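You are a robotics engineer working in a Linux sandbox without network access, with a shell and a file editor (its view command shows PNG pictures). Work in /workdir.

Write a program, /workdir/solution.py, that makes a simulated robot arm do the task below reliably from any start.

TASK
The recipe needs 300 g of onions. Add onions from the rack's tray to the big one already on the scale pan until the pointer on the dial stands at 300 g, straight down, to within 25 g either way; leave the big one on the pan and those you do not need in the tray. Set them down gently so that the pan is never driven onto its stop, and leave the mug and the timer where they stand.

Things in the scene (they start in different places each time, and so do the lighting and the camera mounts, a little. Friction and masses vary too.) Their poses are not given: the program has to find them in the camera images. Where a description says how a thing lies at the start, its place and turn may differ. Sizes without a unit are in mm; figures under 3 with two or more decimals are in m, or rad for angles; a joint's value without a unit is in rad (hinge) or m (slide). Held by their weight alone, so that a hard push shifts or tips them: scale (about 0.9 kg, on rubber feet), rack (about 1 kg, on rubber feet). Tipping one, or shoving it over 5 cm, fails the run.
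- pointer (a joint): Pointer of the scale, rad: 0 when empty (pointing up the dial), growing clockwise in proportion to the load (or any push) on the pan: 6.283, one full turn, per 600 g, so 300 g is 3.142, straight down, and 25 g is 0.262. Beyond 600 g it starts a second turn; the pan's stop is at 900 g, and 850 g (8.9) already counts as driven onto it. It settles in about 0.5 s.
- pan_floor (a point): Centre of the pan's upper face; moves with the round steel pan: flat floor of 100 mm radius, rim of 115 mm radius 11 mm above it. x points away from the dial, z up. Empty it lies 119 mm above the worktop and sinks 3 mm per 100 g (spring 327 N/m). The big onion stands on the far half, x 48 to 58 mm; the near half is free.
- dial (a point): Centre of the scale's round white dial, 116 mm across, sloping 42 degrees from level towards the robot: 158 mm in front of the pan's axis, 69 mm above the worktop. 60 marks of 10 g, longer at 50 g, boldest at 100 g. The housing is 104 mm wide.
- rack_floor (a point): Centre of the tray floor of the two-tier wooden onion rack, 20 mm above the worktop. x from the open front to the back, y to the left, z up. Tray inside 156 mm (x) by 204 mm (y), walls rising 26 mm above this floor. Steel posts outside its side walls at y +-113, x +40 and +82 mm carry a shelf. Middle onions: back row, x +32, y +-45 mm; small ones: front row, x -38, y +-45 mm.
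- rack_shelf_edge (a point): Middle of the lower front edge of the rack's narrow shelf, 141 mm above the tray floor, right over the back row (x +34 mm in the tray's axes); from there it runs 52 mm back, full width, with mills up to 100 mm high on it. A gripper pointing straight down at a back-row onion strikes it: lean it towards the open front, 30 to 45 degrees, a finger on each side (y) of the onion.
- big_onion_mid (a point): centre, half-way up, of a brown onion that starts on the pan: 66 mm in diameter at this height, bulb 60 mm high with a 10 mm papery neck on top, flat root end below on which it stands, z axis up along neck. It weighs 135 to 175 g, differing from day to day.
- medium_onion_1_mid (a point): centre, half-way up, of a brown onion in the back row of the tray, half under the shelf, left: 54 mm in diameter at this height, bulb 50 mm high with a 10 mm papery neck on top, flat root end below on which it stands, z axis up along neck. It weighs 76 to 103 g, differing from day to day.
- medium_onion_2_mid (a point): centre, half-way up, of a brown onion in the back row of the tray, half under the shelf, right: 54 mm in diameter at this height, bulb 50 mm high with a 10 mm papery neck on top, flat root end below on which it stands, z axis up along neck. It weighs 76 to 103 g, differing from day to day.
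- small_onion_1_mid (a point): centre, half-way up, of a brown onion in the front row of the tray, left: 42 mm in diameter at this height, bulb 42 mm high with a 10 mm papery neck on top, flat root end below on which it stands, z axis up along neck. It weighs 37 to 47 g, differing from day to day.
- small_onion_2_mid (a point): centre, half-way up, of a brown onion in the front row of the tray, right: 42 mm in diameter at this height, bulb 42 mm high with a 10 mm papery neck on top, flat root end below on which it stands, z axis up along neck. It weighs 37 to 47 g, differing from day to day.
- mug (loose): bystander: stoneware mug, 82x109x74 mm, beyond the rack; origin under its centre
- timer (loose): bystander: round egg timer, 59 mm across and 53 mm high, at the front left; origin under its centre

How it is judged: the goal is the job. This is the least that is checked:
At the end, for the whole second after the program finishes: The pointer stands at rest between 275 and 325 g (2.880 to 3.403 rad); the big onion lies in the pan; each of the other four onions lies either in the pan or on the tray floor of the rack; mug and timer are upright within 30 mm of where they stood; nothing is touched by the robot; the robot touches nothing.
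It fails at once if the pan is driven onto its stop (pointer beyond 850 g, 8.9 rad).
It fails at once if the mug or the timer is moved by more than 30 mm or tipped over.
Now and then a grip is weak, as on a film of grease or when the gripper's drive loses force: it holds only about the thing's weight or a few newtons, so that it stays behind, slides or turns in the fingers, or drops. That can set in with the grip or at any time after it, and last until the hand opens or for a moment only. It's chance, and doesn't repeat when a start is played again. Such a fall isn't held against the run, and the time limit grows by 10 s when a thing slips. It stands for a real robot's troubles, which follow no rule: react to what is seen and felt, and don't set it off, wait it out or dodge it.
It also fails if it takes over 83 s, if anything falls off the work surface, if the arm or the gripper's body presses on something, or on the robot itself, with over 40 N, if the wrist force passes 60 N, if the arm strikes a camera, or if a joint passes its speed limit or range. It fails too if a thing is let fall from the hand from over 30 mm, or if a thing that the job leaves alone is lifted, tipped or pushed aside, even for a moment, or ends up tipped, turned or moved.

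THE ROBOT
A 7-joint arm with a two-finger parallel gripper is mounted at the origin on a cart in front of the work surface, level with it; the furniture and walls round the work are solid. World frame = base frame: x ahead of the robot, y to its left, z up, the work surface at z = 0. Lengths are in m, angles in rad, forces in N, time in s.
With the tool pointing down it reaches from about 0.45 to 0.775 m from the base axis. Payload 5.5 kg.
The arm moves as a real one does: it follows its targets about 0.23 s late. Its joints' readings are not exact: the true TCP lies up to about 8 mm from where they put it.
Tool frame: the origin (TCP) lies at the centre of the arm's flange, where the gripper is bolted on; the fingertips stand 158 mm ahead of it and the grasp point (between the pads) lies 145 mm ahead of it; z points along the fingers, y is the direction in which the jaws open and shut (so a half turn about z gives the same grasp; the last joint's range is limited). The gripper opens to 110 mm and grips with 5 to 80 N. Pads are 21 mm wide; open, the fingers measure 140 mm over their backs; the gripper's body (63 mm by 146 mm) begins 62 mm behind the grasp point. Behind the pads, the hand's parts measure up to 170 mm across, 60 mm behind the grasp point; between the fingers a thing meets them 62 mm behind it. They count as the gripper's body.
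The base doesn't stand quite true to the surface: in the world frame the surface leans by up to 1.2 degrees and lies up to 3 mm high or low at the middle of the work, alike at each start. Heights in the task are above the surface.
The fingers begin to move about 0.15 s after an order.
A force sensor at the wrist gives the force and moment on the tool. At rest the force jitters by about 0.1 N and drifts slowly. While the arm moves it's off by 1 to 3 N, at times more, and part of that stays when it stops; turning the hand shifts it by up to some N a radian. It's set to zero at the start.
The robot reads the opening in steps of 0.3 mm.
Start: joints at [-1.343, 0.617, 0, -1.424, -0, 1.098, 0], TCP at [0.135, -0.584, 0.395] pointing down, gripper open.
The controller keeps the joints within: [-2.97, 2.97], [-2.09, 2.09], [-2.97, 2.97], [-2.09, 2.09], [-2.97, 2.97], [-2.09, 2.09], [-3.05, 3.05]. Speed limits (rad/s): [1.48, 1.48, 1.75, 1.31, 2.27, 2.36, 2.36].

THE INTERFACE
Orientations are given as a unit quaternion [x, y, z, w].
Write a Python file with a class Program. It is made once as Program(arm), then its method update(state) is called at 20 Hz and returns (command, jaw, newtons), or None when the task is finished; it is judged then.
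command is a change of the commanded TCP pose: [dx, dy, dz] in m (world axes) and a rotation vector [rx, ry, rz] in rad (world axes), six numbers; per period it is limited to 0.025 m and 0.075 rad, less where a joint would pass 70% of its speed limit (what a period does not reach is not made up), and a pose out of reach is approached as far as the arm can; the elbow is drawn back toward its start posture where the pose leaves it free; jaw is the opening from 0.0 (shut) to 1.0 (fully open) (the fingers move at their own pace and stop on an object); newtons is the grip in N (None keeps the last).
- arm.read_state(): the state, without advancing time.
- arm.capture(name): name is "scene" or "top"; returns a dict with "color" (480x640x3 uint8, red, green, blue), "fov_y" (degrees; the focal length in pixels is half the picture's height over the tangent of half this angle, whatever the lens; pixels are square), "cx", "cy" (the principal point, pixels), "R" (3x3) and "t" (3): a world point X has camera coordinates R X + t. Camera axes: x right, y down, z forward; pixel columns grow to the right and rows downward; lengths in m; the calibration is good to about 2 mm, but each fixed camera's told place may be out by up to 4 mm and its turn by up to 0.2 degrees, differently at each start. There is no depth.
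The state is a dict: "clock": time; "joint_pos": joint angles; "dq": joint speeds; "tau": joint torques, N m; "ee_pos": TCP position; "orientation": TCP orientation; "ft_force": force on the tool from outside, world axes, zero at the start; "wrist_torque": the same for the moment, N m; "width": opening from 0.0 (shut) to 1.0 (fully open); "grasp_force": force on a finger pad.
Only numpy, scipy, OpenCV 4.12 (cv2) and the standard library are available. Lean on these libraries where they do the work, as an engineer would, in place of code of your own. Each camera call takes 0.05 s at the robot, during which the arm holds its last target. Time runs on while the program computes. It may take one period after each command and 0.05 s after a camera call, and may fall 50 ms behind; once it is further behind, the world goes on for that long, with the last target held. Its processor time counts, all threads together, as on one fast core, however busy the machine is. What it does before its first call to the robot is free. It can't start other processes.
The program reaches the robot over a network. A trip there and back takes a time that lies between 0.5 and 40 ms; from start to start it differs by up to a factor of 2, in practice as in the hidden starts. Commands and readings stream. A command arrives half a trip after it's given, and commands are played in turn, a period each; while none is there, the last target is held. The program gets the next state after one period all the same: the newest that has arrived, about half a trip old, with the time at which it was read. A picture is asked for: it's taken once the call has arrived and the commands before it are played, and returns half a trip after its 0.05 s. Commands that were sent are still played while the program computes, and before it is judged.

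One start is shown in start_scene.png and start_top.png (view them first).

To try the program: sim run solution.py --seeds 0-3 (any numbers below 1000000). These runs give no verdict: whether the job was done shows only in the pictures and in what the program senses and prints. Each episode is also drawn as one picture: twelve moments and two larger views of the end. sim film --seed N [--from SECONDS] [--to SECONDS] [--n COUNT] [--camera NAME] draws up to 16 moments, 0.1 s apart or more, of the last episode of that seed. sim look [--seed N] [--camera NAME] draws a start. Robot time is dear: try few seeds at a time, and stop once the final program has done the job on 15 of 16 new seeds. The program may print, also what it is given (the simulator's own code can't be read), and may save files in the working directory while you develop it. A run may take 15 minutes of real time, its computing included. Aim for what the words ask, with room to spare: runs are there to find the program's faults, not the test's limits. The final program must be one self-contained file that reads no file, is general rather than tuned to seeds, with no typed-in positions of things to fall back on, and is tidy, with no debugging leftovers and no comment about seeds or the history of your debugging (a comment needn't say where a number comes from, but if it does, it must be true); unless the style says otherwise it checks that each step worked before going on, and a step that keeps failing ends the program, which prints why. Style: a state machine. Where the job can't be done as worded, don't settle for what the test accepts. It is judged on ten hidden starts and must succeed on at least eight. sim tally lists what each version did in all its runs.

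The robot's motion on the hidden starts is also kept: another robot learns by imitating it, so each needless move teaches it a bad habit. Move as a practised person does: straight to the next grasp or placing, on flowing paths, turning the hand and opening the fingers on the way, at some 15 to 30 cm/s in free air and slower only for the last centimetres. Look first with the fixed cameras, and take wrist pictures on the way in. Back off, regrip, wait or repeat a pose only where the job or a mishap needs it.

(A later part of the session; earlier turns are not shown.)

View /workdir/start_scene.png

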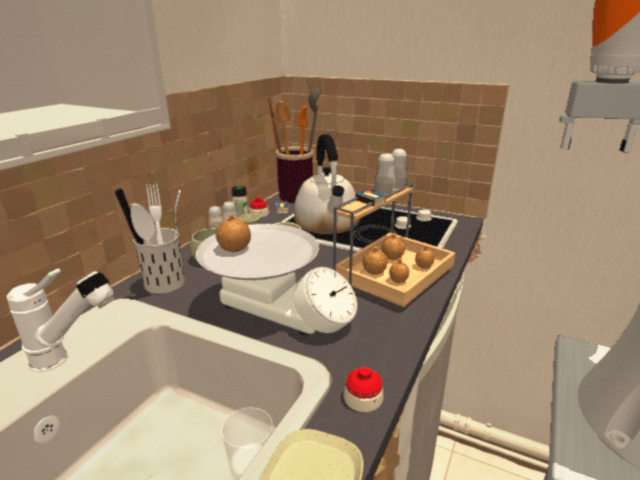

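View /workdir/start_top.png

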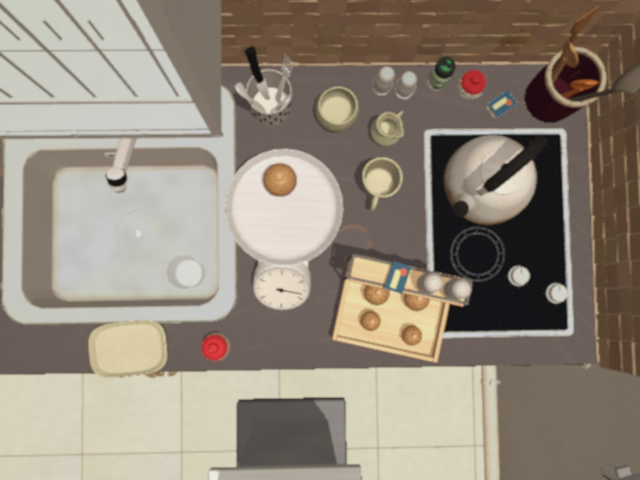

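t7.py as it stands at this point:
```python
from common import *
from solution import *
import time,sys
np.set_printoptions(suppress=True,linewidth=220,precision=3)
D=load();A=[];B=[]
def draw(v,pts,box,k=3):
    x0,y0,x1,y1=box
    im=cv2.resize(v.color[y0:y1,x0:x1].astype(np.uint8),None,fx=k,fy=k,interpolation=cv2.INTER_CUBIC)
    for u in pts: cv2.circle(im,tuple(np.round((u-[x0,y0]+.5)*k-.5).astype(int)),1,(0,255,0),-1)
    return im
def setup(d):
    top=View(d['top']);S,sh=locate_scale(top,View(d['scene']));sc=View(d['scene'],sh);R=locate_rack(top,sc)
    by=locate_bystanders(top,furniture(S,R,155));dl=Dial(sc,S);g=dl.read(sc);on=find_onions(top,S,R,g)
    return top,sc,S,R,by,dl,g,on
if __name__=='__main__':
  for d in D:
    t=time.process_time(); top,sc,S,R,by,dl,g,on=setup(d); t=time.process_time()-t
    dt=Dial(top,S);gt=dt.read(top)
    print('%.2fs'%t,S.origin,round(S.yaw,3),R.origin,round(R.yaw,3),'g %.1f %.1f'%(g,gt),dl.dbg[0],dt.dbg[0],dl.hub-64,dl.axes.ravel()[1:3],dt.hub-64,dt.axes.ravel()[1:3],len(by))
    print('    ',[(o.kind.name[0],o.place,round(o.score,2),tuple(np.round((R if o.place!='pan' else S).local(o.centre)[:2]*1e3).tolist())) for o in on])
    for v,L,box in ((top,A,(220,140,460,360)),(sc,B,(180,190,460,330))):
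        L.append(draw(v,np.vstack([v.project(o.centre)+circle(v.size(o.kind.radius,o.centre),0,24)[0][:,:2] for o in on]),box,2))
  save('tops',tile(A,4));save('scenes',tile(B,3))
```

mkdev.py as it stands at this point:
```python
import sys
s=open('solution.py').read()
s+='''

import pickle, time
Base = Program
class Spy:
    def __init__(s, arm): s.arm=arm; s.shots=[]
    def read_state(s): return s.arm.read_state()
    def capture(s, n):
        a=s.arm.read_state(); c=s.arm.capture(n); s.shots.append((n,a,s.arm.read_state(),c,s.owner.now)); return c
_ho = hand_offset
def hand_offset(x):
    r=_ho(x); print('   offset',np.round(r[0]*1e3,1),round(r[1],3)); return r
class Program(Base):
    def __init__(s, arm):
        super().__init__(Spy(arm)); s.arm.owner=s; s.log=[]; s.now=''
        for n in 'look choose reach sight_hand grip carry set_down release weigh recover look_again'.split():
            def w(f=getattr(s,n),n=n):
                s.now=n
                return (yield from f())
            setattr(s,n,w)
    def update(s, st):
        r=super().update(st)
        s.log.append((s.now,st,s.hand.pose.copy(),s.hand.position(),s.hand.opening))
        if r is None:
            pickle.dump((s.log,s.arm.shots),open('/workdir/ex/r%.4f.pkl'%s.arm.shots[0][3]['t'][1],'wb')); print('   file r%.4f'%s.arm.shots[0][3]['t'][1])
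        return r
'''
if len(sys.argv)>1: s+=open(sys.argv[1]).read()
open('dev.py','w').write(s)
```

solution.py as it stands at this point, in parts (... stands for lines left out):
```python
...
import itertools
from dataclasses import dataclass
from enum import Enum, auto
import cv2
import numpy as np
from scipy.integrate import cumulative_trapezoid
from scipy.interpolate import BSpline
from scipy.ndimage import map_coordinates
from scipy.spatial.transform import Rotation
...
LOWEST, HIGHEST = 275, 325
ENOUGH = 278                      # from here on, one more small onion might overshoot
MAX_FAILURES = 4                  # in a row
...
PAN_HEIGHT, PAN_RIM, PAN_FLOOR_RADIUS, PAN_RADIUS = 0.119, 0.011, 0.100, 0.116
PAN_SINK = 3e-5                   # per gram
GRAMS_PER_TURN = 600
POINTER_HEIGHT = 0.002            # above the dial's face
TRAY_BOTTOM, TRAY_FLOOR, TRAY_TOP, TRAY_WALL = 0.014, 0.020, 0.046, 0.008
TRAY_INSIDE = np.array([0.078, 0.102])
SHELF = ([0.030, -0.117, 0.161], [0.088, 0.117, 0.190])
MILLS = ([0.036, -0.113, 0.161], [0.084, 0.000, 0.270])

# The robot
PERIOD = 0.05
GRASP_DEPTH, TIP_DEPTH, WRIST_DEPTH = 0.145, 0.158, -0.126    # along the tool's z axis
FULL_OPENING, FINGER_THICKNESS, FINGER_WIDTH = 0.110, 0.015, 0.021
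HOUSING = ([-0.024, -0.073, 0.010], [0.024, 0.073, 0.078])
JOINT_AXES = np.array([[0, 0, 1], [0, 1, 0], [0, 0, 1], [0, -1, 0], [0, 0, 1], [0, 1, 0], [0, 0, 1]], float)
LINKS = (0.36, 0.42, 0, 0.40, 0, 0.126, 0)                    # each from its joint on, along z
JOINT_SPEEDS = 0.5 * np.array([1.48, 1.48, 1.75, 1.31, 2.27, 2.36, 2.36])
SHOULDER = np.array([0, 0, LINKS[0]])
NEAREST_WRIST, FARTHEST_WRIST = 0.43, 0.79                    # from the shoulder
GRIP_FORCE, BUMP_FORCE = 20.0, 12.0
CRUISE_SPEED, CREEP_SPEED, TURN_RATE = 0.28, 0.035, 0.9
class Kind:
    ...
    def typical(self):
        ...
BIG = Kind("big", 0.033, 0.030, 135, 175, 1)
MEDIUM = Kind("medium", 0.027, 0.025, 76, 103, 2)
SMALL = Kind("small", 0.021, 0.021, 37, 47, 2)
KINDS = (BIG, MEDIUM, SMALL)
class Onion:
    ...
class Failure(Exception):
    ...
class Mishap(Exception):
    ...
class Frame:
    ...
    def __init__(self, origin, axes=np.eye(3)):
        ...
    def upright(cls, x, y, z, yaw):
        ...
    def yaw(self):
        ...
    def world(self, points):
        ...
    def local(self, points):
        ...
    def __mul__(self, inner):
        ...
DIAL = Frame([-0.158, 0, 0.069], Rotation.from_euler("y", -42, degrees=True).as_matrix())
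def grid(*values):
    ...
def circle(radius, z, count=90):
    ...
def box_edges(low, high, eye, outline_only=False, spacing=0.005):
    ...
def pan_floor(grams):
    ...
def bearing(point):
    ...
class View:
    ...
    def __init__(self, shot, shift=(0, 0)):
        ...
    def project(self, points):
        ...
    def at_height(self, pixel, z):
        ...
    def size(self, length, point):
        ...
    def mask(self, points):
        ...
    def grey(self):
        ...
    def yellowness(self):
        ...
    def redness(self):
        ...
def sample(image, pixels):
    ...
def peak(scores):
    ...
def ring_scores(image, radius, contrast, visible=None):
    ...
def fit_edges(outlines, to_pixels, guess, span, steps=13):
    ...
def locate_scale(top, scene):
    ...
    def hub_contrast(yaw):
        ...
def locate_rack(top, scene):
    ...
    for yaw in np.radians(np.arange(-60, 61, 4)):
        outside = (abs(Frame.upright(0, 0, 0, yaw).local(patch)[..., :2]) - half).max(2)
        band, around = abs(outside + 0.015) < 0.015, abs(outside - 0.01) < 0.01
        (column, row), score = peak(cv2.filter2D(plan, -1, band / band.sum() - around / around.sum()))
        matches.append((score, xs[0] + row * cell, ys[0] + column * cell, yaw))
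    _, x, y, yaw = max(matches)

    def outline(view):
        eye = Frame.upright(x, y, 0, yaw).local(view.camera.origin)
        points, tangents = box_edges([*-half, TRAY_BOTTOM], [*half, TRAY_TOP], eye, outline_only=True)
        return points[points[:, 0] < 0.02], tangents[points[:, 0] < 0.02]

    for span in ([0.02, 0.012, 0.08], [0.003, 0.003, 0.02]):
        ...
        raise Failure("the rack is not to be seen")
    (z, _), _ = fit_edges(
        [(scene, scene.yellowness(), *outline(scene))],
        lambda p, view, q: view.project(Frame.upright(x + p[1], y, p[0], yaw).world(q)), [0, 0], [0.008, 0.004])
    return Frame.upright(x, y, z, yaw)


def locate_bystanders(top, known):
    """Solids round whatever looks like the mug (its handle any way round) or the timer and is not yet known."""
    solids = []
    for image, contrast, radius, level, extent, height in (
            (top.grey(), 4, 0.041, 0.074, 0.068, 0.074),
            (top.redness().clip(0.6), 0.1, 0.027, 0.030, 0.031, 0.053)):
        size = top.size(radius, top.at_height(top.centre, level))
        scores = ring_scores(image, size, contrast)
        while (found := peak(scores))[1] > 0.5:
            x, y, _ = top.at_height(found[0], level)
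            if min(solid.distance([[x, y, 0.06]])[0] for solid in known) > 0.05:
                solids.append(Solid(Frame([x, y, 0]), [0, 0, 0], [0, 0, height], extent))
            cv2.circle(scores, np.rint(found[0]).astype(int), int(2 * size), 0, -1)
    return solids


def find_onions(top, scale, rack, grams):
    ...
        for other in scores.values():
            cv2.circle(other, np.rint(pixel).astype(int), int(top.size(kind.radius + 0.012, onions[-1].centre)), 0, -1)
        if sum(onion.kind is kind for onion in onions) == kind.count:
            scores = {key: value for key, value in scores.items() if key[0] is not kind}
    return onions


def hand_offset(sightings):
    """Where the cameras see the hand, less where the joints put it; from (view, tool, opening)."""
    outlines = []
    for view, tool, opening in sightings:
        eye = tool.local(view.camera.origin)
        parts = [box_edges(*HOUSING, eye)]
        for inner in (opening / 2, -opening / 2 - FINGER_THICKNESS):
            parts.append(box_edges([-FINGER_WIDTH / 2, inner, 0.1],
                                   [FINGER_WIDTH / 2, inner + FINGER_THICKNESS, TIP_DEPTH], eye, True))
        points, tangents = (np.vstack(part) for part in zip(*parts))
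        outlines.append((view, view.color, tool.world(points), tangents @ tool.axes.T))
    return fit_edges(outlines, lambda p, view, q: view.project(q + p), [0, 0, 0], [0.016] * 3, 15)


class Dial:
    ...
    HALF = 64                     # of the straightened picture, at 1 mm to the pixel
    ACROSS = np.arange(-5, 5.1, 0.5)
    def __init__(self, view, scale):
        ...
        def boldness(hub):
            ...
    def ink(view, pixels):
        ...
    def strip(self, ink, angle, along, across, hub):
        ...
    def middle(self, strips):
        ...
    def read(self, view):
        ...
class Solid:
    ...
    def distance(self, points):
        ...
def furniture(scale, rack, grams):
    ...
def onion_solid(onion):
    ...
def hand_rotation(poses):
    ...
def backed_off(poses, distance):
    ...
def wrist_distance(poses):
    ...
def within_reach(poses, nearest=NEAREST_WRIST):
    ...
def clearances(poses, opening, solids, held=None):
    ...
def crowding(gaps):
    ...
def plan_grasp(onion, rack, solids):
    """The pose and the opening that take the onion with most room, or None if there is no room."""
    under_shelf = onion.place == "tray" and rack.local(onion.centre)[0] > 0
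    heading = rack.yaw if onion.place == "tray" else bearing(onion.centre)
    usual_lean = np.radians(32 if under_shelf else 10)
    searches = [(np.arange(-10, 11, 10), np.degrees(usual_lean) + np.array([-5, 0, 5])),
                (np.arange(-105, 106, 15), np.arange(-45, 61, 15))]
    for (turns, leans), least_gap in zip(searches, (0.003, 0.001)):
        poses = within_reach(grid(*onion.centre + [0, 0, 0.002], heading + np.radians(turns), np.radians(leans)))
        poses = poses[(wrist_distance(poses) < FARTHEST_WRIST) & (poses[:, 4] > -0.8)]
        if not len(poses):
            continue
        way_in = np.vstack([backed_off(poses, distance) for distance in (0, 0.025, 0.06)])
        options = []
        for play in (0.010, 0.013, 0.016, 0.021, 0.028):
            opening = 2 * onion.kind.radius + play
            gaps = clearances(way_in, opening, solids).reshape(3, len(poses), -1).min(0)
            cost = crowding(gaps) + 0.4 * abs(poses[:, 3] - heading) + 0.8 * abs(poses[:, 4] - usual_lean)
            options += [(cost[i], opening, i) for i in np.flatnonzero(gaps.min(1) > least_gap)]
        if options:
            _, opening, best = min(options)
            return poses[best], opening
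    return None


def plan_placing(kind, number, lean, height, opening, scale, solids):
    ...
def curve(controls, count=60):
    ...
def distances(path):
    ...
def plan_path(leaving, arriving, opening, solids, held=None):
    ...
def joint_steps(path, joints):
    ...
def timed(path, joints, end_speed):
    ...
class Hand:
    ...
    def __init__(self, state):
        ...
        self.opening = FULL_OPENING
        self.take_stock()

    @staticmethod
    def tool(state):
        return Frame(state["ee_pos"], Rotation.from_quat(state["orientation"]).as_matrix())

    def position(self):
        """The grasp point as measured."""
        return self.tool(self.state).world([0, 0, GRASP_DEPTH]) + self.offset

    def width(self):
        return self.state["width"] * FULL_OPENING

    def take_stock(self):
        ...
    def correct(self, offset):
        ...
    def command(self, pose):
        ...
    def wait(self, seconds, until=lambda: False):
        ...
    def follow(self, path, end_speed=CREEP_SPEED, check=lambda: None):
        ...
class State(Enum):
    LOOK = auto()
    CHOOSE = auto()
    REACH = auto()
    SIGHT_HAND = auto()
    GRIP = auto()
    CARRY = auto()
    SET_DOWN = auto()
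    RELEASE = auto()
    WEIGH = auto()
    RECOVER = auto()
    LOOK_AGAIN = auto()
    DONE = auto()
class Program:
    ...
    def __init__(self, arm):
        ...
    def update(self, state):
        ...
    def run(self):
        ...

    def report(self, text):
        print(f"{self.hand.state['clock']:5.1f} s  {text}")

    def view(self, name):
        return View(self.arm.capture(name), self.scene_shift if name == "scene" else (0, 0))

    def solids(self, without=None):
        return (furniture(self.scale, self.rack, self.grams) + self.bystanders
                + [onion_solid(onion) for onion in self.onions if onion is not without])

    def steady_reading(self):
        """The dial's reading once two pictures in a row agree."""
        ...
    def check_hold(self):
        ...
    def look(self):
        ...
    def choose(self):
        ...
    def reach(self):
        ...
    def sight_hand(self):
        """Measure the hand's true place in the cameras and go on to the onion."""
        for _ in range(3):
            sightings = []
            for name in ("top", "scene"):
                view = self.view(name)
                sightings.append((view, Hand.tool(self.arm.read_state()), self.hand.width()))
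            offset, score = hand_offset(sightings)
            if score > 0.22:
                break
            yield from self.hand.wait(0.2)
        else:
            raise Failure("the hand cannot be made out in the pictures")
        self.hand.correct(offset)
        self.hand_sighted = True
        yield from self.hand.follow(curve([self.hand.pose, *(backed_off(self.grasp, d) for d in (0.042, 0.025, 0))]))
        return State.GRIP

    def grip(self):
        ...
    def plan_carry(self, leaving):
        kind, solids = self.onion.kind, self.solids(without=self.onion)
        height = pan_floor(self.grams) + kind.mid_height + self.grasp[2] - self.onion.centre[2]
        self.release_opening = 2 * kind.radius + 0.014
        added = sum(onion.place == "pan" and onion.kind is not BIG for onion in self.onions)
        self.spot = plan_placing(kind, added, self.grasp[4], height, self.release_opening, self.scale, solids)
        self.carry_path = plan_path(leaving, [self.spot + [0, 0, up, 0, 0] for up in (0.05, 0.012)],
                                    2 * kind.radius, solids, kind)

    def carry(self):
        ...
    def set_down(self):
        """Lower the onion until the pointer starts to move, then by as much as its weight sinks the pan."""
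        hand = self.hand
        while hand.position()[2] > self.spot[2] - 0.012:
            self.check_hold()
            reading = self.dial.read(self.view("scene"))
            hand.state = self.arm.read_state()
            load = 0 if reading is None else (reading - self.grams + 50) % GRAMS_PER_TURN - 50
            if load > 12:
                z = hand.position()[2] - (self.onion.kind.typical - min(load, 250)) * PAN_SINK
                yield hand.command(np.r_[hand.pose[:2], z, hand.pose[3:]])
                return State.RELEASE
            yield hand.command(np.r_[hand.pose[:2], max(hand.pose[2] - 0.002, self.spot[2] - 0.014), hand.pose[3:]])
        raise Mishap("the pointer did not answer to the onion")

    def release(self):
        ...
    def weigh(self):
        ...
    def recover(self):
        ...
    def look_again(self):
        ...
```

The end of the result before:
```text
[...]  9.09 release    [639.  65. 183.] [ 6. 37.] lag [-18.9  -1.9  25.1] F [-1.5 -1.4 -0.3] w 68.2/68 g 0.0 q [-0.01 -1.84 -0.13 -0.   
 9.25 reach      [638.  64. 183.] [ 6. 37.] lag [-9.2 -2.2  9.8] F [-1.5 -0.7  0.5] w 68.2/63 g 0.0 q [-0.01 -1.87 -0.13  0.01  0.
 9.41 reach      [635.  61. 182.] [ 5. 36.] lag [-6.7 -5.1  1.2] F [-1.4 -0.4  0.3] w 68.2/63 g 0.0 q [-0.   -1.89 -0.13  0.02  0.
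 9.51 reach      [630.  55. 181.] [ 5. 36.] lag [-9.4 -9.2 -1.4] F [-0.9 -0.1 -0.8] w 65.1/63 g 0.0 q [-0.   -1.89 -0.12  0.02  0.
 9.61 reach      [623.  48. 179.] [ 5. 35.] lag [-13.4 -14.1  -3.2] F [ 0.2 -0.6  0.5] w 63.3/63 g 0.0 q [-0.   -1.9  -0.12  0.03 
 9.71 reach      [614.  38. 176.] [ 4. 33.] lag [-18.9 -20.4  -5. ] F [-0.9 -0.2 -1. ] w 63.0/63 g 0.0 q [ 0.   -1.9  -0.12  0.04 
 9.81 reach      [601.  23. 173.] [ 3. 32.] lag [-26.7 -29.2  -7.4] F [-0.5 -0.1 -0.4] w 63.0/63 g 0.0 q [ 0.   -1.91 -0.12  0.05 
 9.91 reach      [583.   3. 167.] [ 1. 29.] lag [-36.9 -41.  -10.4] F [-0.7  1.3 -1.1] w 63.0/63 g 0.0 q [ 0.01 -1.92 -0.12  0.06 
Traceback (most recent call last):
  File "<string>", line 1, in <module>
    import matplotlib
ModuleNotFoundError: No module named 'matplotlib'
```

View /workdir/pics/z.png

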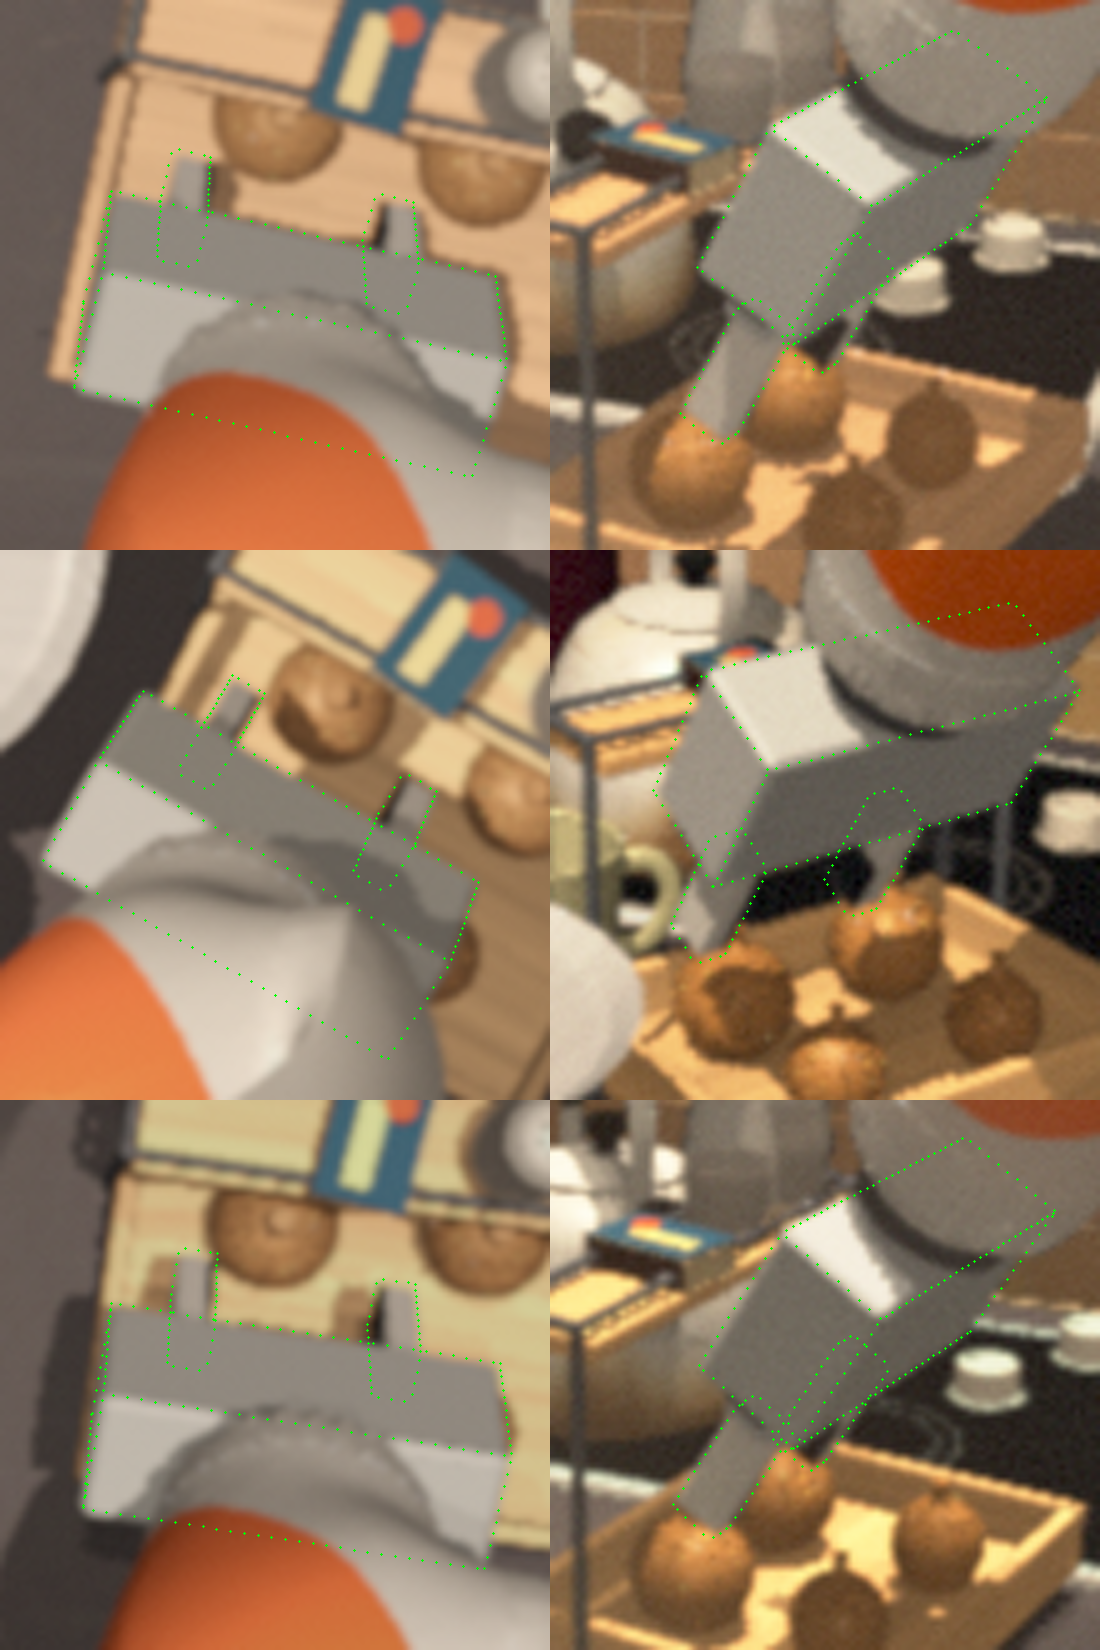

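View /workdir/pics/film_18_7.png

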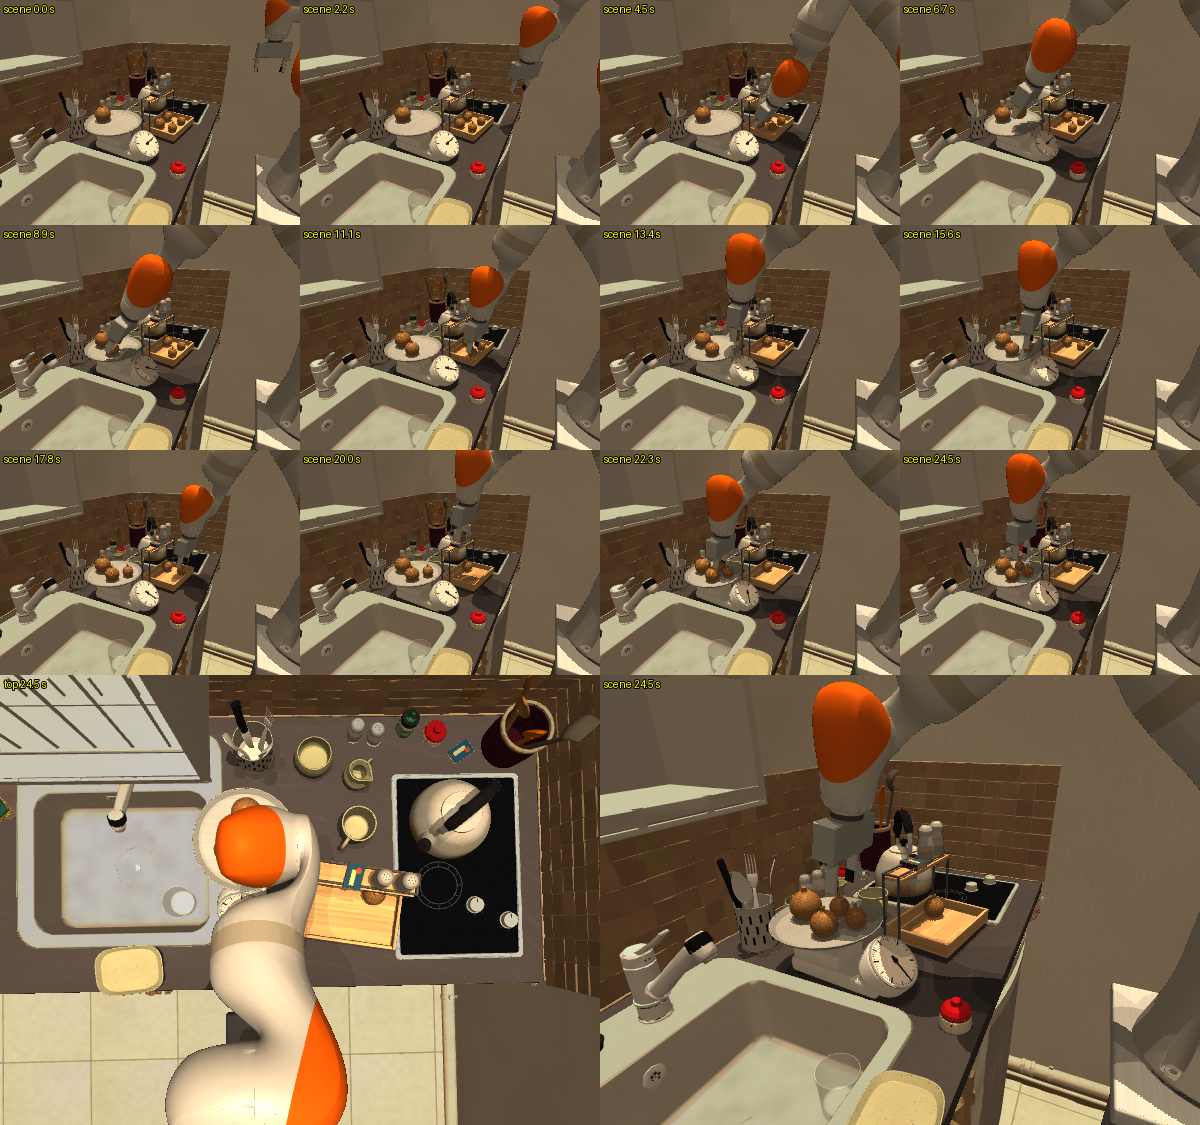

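```bash
cd /workdir; cat > t9.py <<'E'
from t7 import *
for d in D:
    top,sc,S,R,by,dl,g,on=setup(d); o=[]
    for n in on:
        if n.kind is MEDIUM: continue
        c=sc.project(n.centre); r=sc.size(n.kind.radius,n.centre)
        red=sc.redness(); s=ring_scores(red,r*.97,.03); m=np.zeros_like(s); cv2.circle(m,np.rint(c).astype(int),4,1,-1)
        p,q=peak(s*m); o.append((n.kind.name[0],((p-c)*n.kind.radius/r*1e3*[1,-1/.88]).round(1),round(q,2)))
    half=TRAY_INSIDE+TRAY_WALL
    P,T=box_edges([*-half,TRAY_BOTTOM],[*half,TRAY_TOP],R.local(sc.camera.origin),True); z=[]
    for sel in (P[:,2]>.0455,P[:,2]<.0145):
        z.append(fit_edges([(sc,sc.yellowness(),P[sel],T[sel])],lambda p,v,q:v.project(R.world(q)+[p[1],0,p[0]]),[0,0],[.008,.004])[0][0]*1e3)
    print(round(R.origin[2]*1e3,1),np.round(z,1),sorted(o,key=lambda x:x[0]))
E
python3 t9.py
```

```text
-3.2 [0.2 0. ] [('b', array([-0.2,  0.2]), 0.87), ('s', array([-1. ,  0.2]), 0.64), ('s', array([-1.8, -0.2]), 0.59)]
-5.2 [1.2 2. ] [('b', array([-0.2, -1.2]), 0.91), ('s', array([-3. ,  0.3]), 0.71), ('s', array([-3.3,  1.1]), 0.76)]
-1.5 [2.  2.7] [('b', array([0.6, 1.5]), 0.9), ('s', array([0.2, 0.6]), 0.75), ('s', array([-0.4,  1.8]), 0.77)]
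-3.3 [ 1.7 -0.7] [('b', array([-1.3, -0. ]), 0.9), ('s', array([2.4, 2.4]), 0.73), ('s', array([-0.2,  0.5]), 0.87)]
-2.2 [0.7 1.3] [('b', array([-2.8, -0.1]), 0.83), ('s', array([ 1.6, -0.4]), 0.71), ('s', array([0. , 1.6]), 0.74)]
-1.2 [1.5 0. ] [('b', array([-0.7,  2.5]), 0.86), ('s', array([2.7, 1.7]), 0.83), ('s', array([3.3, 1.4]), 0.77)]
-4.0 [ 1.  -0.2] [('b', array([-0.6,  1.3]), 0.91), ('s', array([-1.4,  1.8]), 0.67), ('s', array([-0.1,  2.2]), 0.69)]
-0.7 [ 1.  -1.2] [('b', array([0.6, 0.6]), 0.88), ('s', array([1.3, 2.8]), 0.7), ('s', array([2. , 1.3]), 0.68)]
-2.7 [ 1.3 -0.7] [('b', array([-1.9,  0.3]), 0.85), ('s', array([-0.4,  1.5]), 0.66), ('s', array([-0.6,  0. ]), 0.78)]
-4.7 [ 1.3 -0.2] [('b', array([0.7, 1.6]), 0.9), ('s', array([-1.8,  2.8]), 0.58), ('s', array([-2. ,  5.2]), 0.54)]
-4.7 [ 1.7 -0.2] [('b', array([-0.9,  0.6]), 0.83), ('s', array([-0.6,  1. ]), 0.72), ('s', array([0. , 1.6]), 0.65)]
-0.3 [1.5 0.5] [('b', array([0.8, 1.2]), 0.91), ('s', array([-0.4,  1. ]), 0.56), ('s', array([0.1, 1.9]), 0.57)]
```

```bash
cd /workdir; cat > ed.py <<'E'
s=open('/workdir/solution.py').read()
def rep(a,b):
    global s
    assert s.count(a)==1,(s.count(a),a); s=s.replace(a,b)
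def between(a,b,new):
    global s
    i=s.index(a); j=s.index(b,i); s=s[:i]+new+s[j:]
def done(): open('/workdir/solution.py','w').write(s)
E
python3 - <<'E'
from ed import *
between("    def outline(view):","def locate_bystanders",'''    def outline(view, wanted):
        eye = Frame.upright(x, y, 0, yaw).local(view.camera.origin)
        points, tangents = box_edges([*-half, TRAY_BOTTOM], [*half, TRAY_TOP], eye, outline_only=True)
        return points[wanted(points)], tangents[wanted(points)]

    for span in ([0.02, 0.012, 0.08], [0.003, 0.003, 0.02]):
        (x, y, yaw), score = fit_edges(
            [(top, wood, *outline(top, lambda q: q[:, 0] < SHELF[0][0] - 0.01))],
            lambda p, view, q: view.project(Frame.upright(p[0], p[1], 0, p[2]).world(q)), [x, y, yaw], span)
    if score < 0.25:
        raise Failure("the rack is not to be seen")
    (z, _), _ = fit_edges(
        [(scene, scene.yellowness(), *outline(scene, lambda q: q[:, 2] == TRAY_TOP))],
        lambda p, view, q: view.project(Frame.upright(x + p[1], y, p[0], yaw).world(q)), [0, 0], [0.008, 0.005])
    return Frame.upright(x, y, z, yaw)


''')
rep("PERIOD = 0.05\n","PERIOD, EXPOSURE = 0.05, 0.05\n")
rep('''    def solids(self, without=None):''','''    def view_with_tool(self, name):
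        """A picture, and the tool's measured frame at the moment it was taken."""
        before, view, after = self.arm.read_state(), self.view(name), self.arm.read_state()
        early, late = Hand.tool(before), Hand.tool(after)
        share = EXPOSURE / max(after["clock"] - before["clock"], EXPOSURE)
        turn = Rotation.from_matrix(early.axes @ late.axes.T) ** share
        return view, Frame(late.origin + share * (early.origin - late.origin), turn.as_matrix() @ late.axes)

    def solids(self, without=None):''')
rep('''            sightings = []
            for name in ("top", "scene"):
                view = self.view(name)
                sightings.append((view, Hand.tool(self.arm.read_state()), self.hand.width()))
            offset, score = hand_offset(sightings)
''','''            offset, score = hand_offset([self.view_with_tool(name) for name in ("top", "scene")], self.hand.width())
''')
rep('''def hand_offset(sightings):
    """Where the cameras see the hand, less where the joints put it; from (view, tool, opening)."""''','''def hand_offset(sightings, opening):
    """Where the cameras see the hand, less where the joints put it; from pairs of view and tool frame."""''')
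rep("for view, tool, opening in sightings:","for view, tool in sightings:")
rep("onion.centre + [0, 0, 0.002]","onion.centre + [0, 0, 0.001]")
rep("for up in (0.05, 0.012)]","for up in (0.05, 0.008)]")
rep('''            reading = self.dial.read(self.view("scene"))
            hand.state = self.arm.read_state()
''','''            view, tool = self.view_with_tool("scene")
            reading = self.dial.read(view)
''')
rep("z = hand.position()[2] - (self.onion.kind.typical - min(load, 250)) * PAN_SINK","z = hand.position(tool)[2] - (self.onion.kind.typical - min(load, 250)) * PAN_SINK")
rep('''    def position(self):
        """The grasp point as measured."""
        return self.tool(self.state).world([0, 0, GRASP_DEPTH]) + self.offset''','''    def position(self, tool=None):
        """The grasp point as measured, now or for the given tool frame."""
        return (tool or self.tool(self.state)).world([0, 0, GRASP_DEPTH]) + self.offset''')
rep("hand.pose[2] - 0.002,","hand.pose[2] - 0.0025,")
done()
E
sed -i 's/def hand_offset(x):/def hand_offset(*x):/;s/_ho(x)/_ho(*x)/' mkdev.py; python3 t9.py | cut -c1-20; python3 mkdev.py; sim run dev.py --seeds 3-6,8-11 | grep -v drawn
```

```text
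-3.0 [-0.5 -0.3] [('
-4.0 [ 0.2 -0.3] [('
0.3 [-0.3  0. ] [('b
-1.3 [ 0.  -2.8] [('
-1.7 [0.3 0.3] [('b'
0.0 [ 0. -1.] [('b',
-2.7 [ 0. -2.] [('b'
0.3 [-0.3 -2.2] [('b
-1.5 [ 0. -2.] [('b'
-3.3 [ 0.5 -1.3] [('
-3.5 [ 0.3 -1.3] [('
1.5 [ 0.  -1.3] [('b
seed 3: ran (16.06 s, 0.42 s of it while the program computed)
  peaks (forces smoothed over 0.04 s; joint_speed as a share of its limit): {'wrist_N': 6.6, 'joint_speed': 0.48}
  printed:
      0.5 s  5 onions seen, the dial shows 148 g
       offset [-0.9 -8.   1.1] 0.402
      8.5 s  medium onion added, the dial shows 243 g
     14.7 s  small onion added, the dial shows 283 g
     14.7 s  done, the dial shows 283 g
       file r0.5691
seed 4: ran (16.52 s, 0.33 s of it while the program computed)
  peaks (forces smoothed over 0.04 s; joint_speed as a share of its limit): {'wrist_N': 5.57, 'joint_speed': 0.5}
  printed:
      0.5 s  5 onions seen, the dial shows 154 g
       offset [-4.  -3.4  0. ] 0.405
      9.0 s  medium onion added, the dial shows 249 g
     15.2 s  small onion added, the dial shows 290 g
     15.2 s  done, the dial shows 290 g
       file r0.5974
seed 5: ran (16.45 s, 0.26 s of it while the program computed)
  peaks (forces smoothed over 0.04 s; joint_speed as a share of its limit): {'wrist_N': 6.06, 'joint_speed': 0.5}
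  printed:
      0.4 s  5 onions seen, the dial shows 168 g
       offset [-1.1 -3.1  1.4] 0.408
      8.8 s  medium onion added, the dial shows 253 g
     15.1 s  small onion added, the dial shows 299 g
     15.1 s  done, the dial shows 299 g
       file r0.5802
seed 6: ran (16.58 s, 0.25 s of it while the program computed)
  peaks (forces smoothed over 0.04 s; joint_speed as a share of its limit): {'wrist_N': 5.88, 'joint_speed': 0.49}
  printed:
      0.4 s  5 onions seen, the dial shows 148 g
       offset [ 0.3 -5.4 -0.3] 0.391
      8.9 s  medium onion added, the dial shows 245 g
     15.2 s  small onion added, the dial shows 292 g
     15.2 s  done, the dial shows 292 g
       file r0.5672
seed 8: ran (16.41 s, 0.4 s of it while the program computed)
  peaks (forces smoothed over 0.04 s; joint_speed as a share of its limit): {'wrist_N': 5.01, 'joint_speed': 0.48}
  printed:
      0.4 s  5 onions seen, the dial shows 152 g
       offset [-1.4 -5.7  0.6] 0.433
      8.8 s  medium onion added, the dial shows 249 g
     15.0 s  small onion added, the dial shows 290 g
     15.0 s  done, the dial shows 290 g
       file r0.5844
seed 9: ran (16.96 s, 0.34 s of it while the program computed)
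  peaks (forces smoothed over 0.04 s; joint_speed as a share of its limit): {'wrist_N': 6.55, 'joint_speed': 0.5}
  printed:
      0.4 s  5 onions seen, the dial shows 143 g
       offset [ 5.1 -3.7 -1.7] 0.409
      8.9 s  medium onion added, the dial shows 243 g
     15.6 s  small onion added, the dial shows 281 g
     15.6 s  done, the dial shows 281 g
       file r0.5789
seed 10: ran (24.33 s, 0.32 s of it while the program computed)
  peaks (forces smoothed over 0.04 s; joint_speed as a share of its limit): {'wrist_N': 6.39, 'joint_speed': 0.48}
  printed:
      0.4 s  5 onions seen, the dial shows 142 g
       offset [ 0.6 -3.1 -1.4] 0.41
      9.0 s  medium onion added, the dial shows 226 g
     15.7 s  small onion added, the dial shows 267 g
     23.0 s  small onion added, the dial shows 311 g
     23.0 s  done, the dial shows 311 g
       file r0.5732
seed 11: ran (16.16 s, 0.24 s of it while the program computed)
  peaks (forces smoothed over 0.04 s; joint_speed as a share of its limit): {'wrist_N': 4.38, 'joint_speed': 0.48}
  printed:
      0.4 s  5 onions seen, the dial shows 161 g
       offset [-6.3 -4.9  2. ] 0.417
      8.6 s  medium onion added, the dial shows 244 g
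     14.8 s  small onion added, the dial shows 284 g
     14.8 s  done, the dial shows 284 g
       file r0.5937
8 run
```

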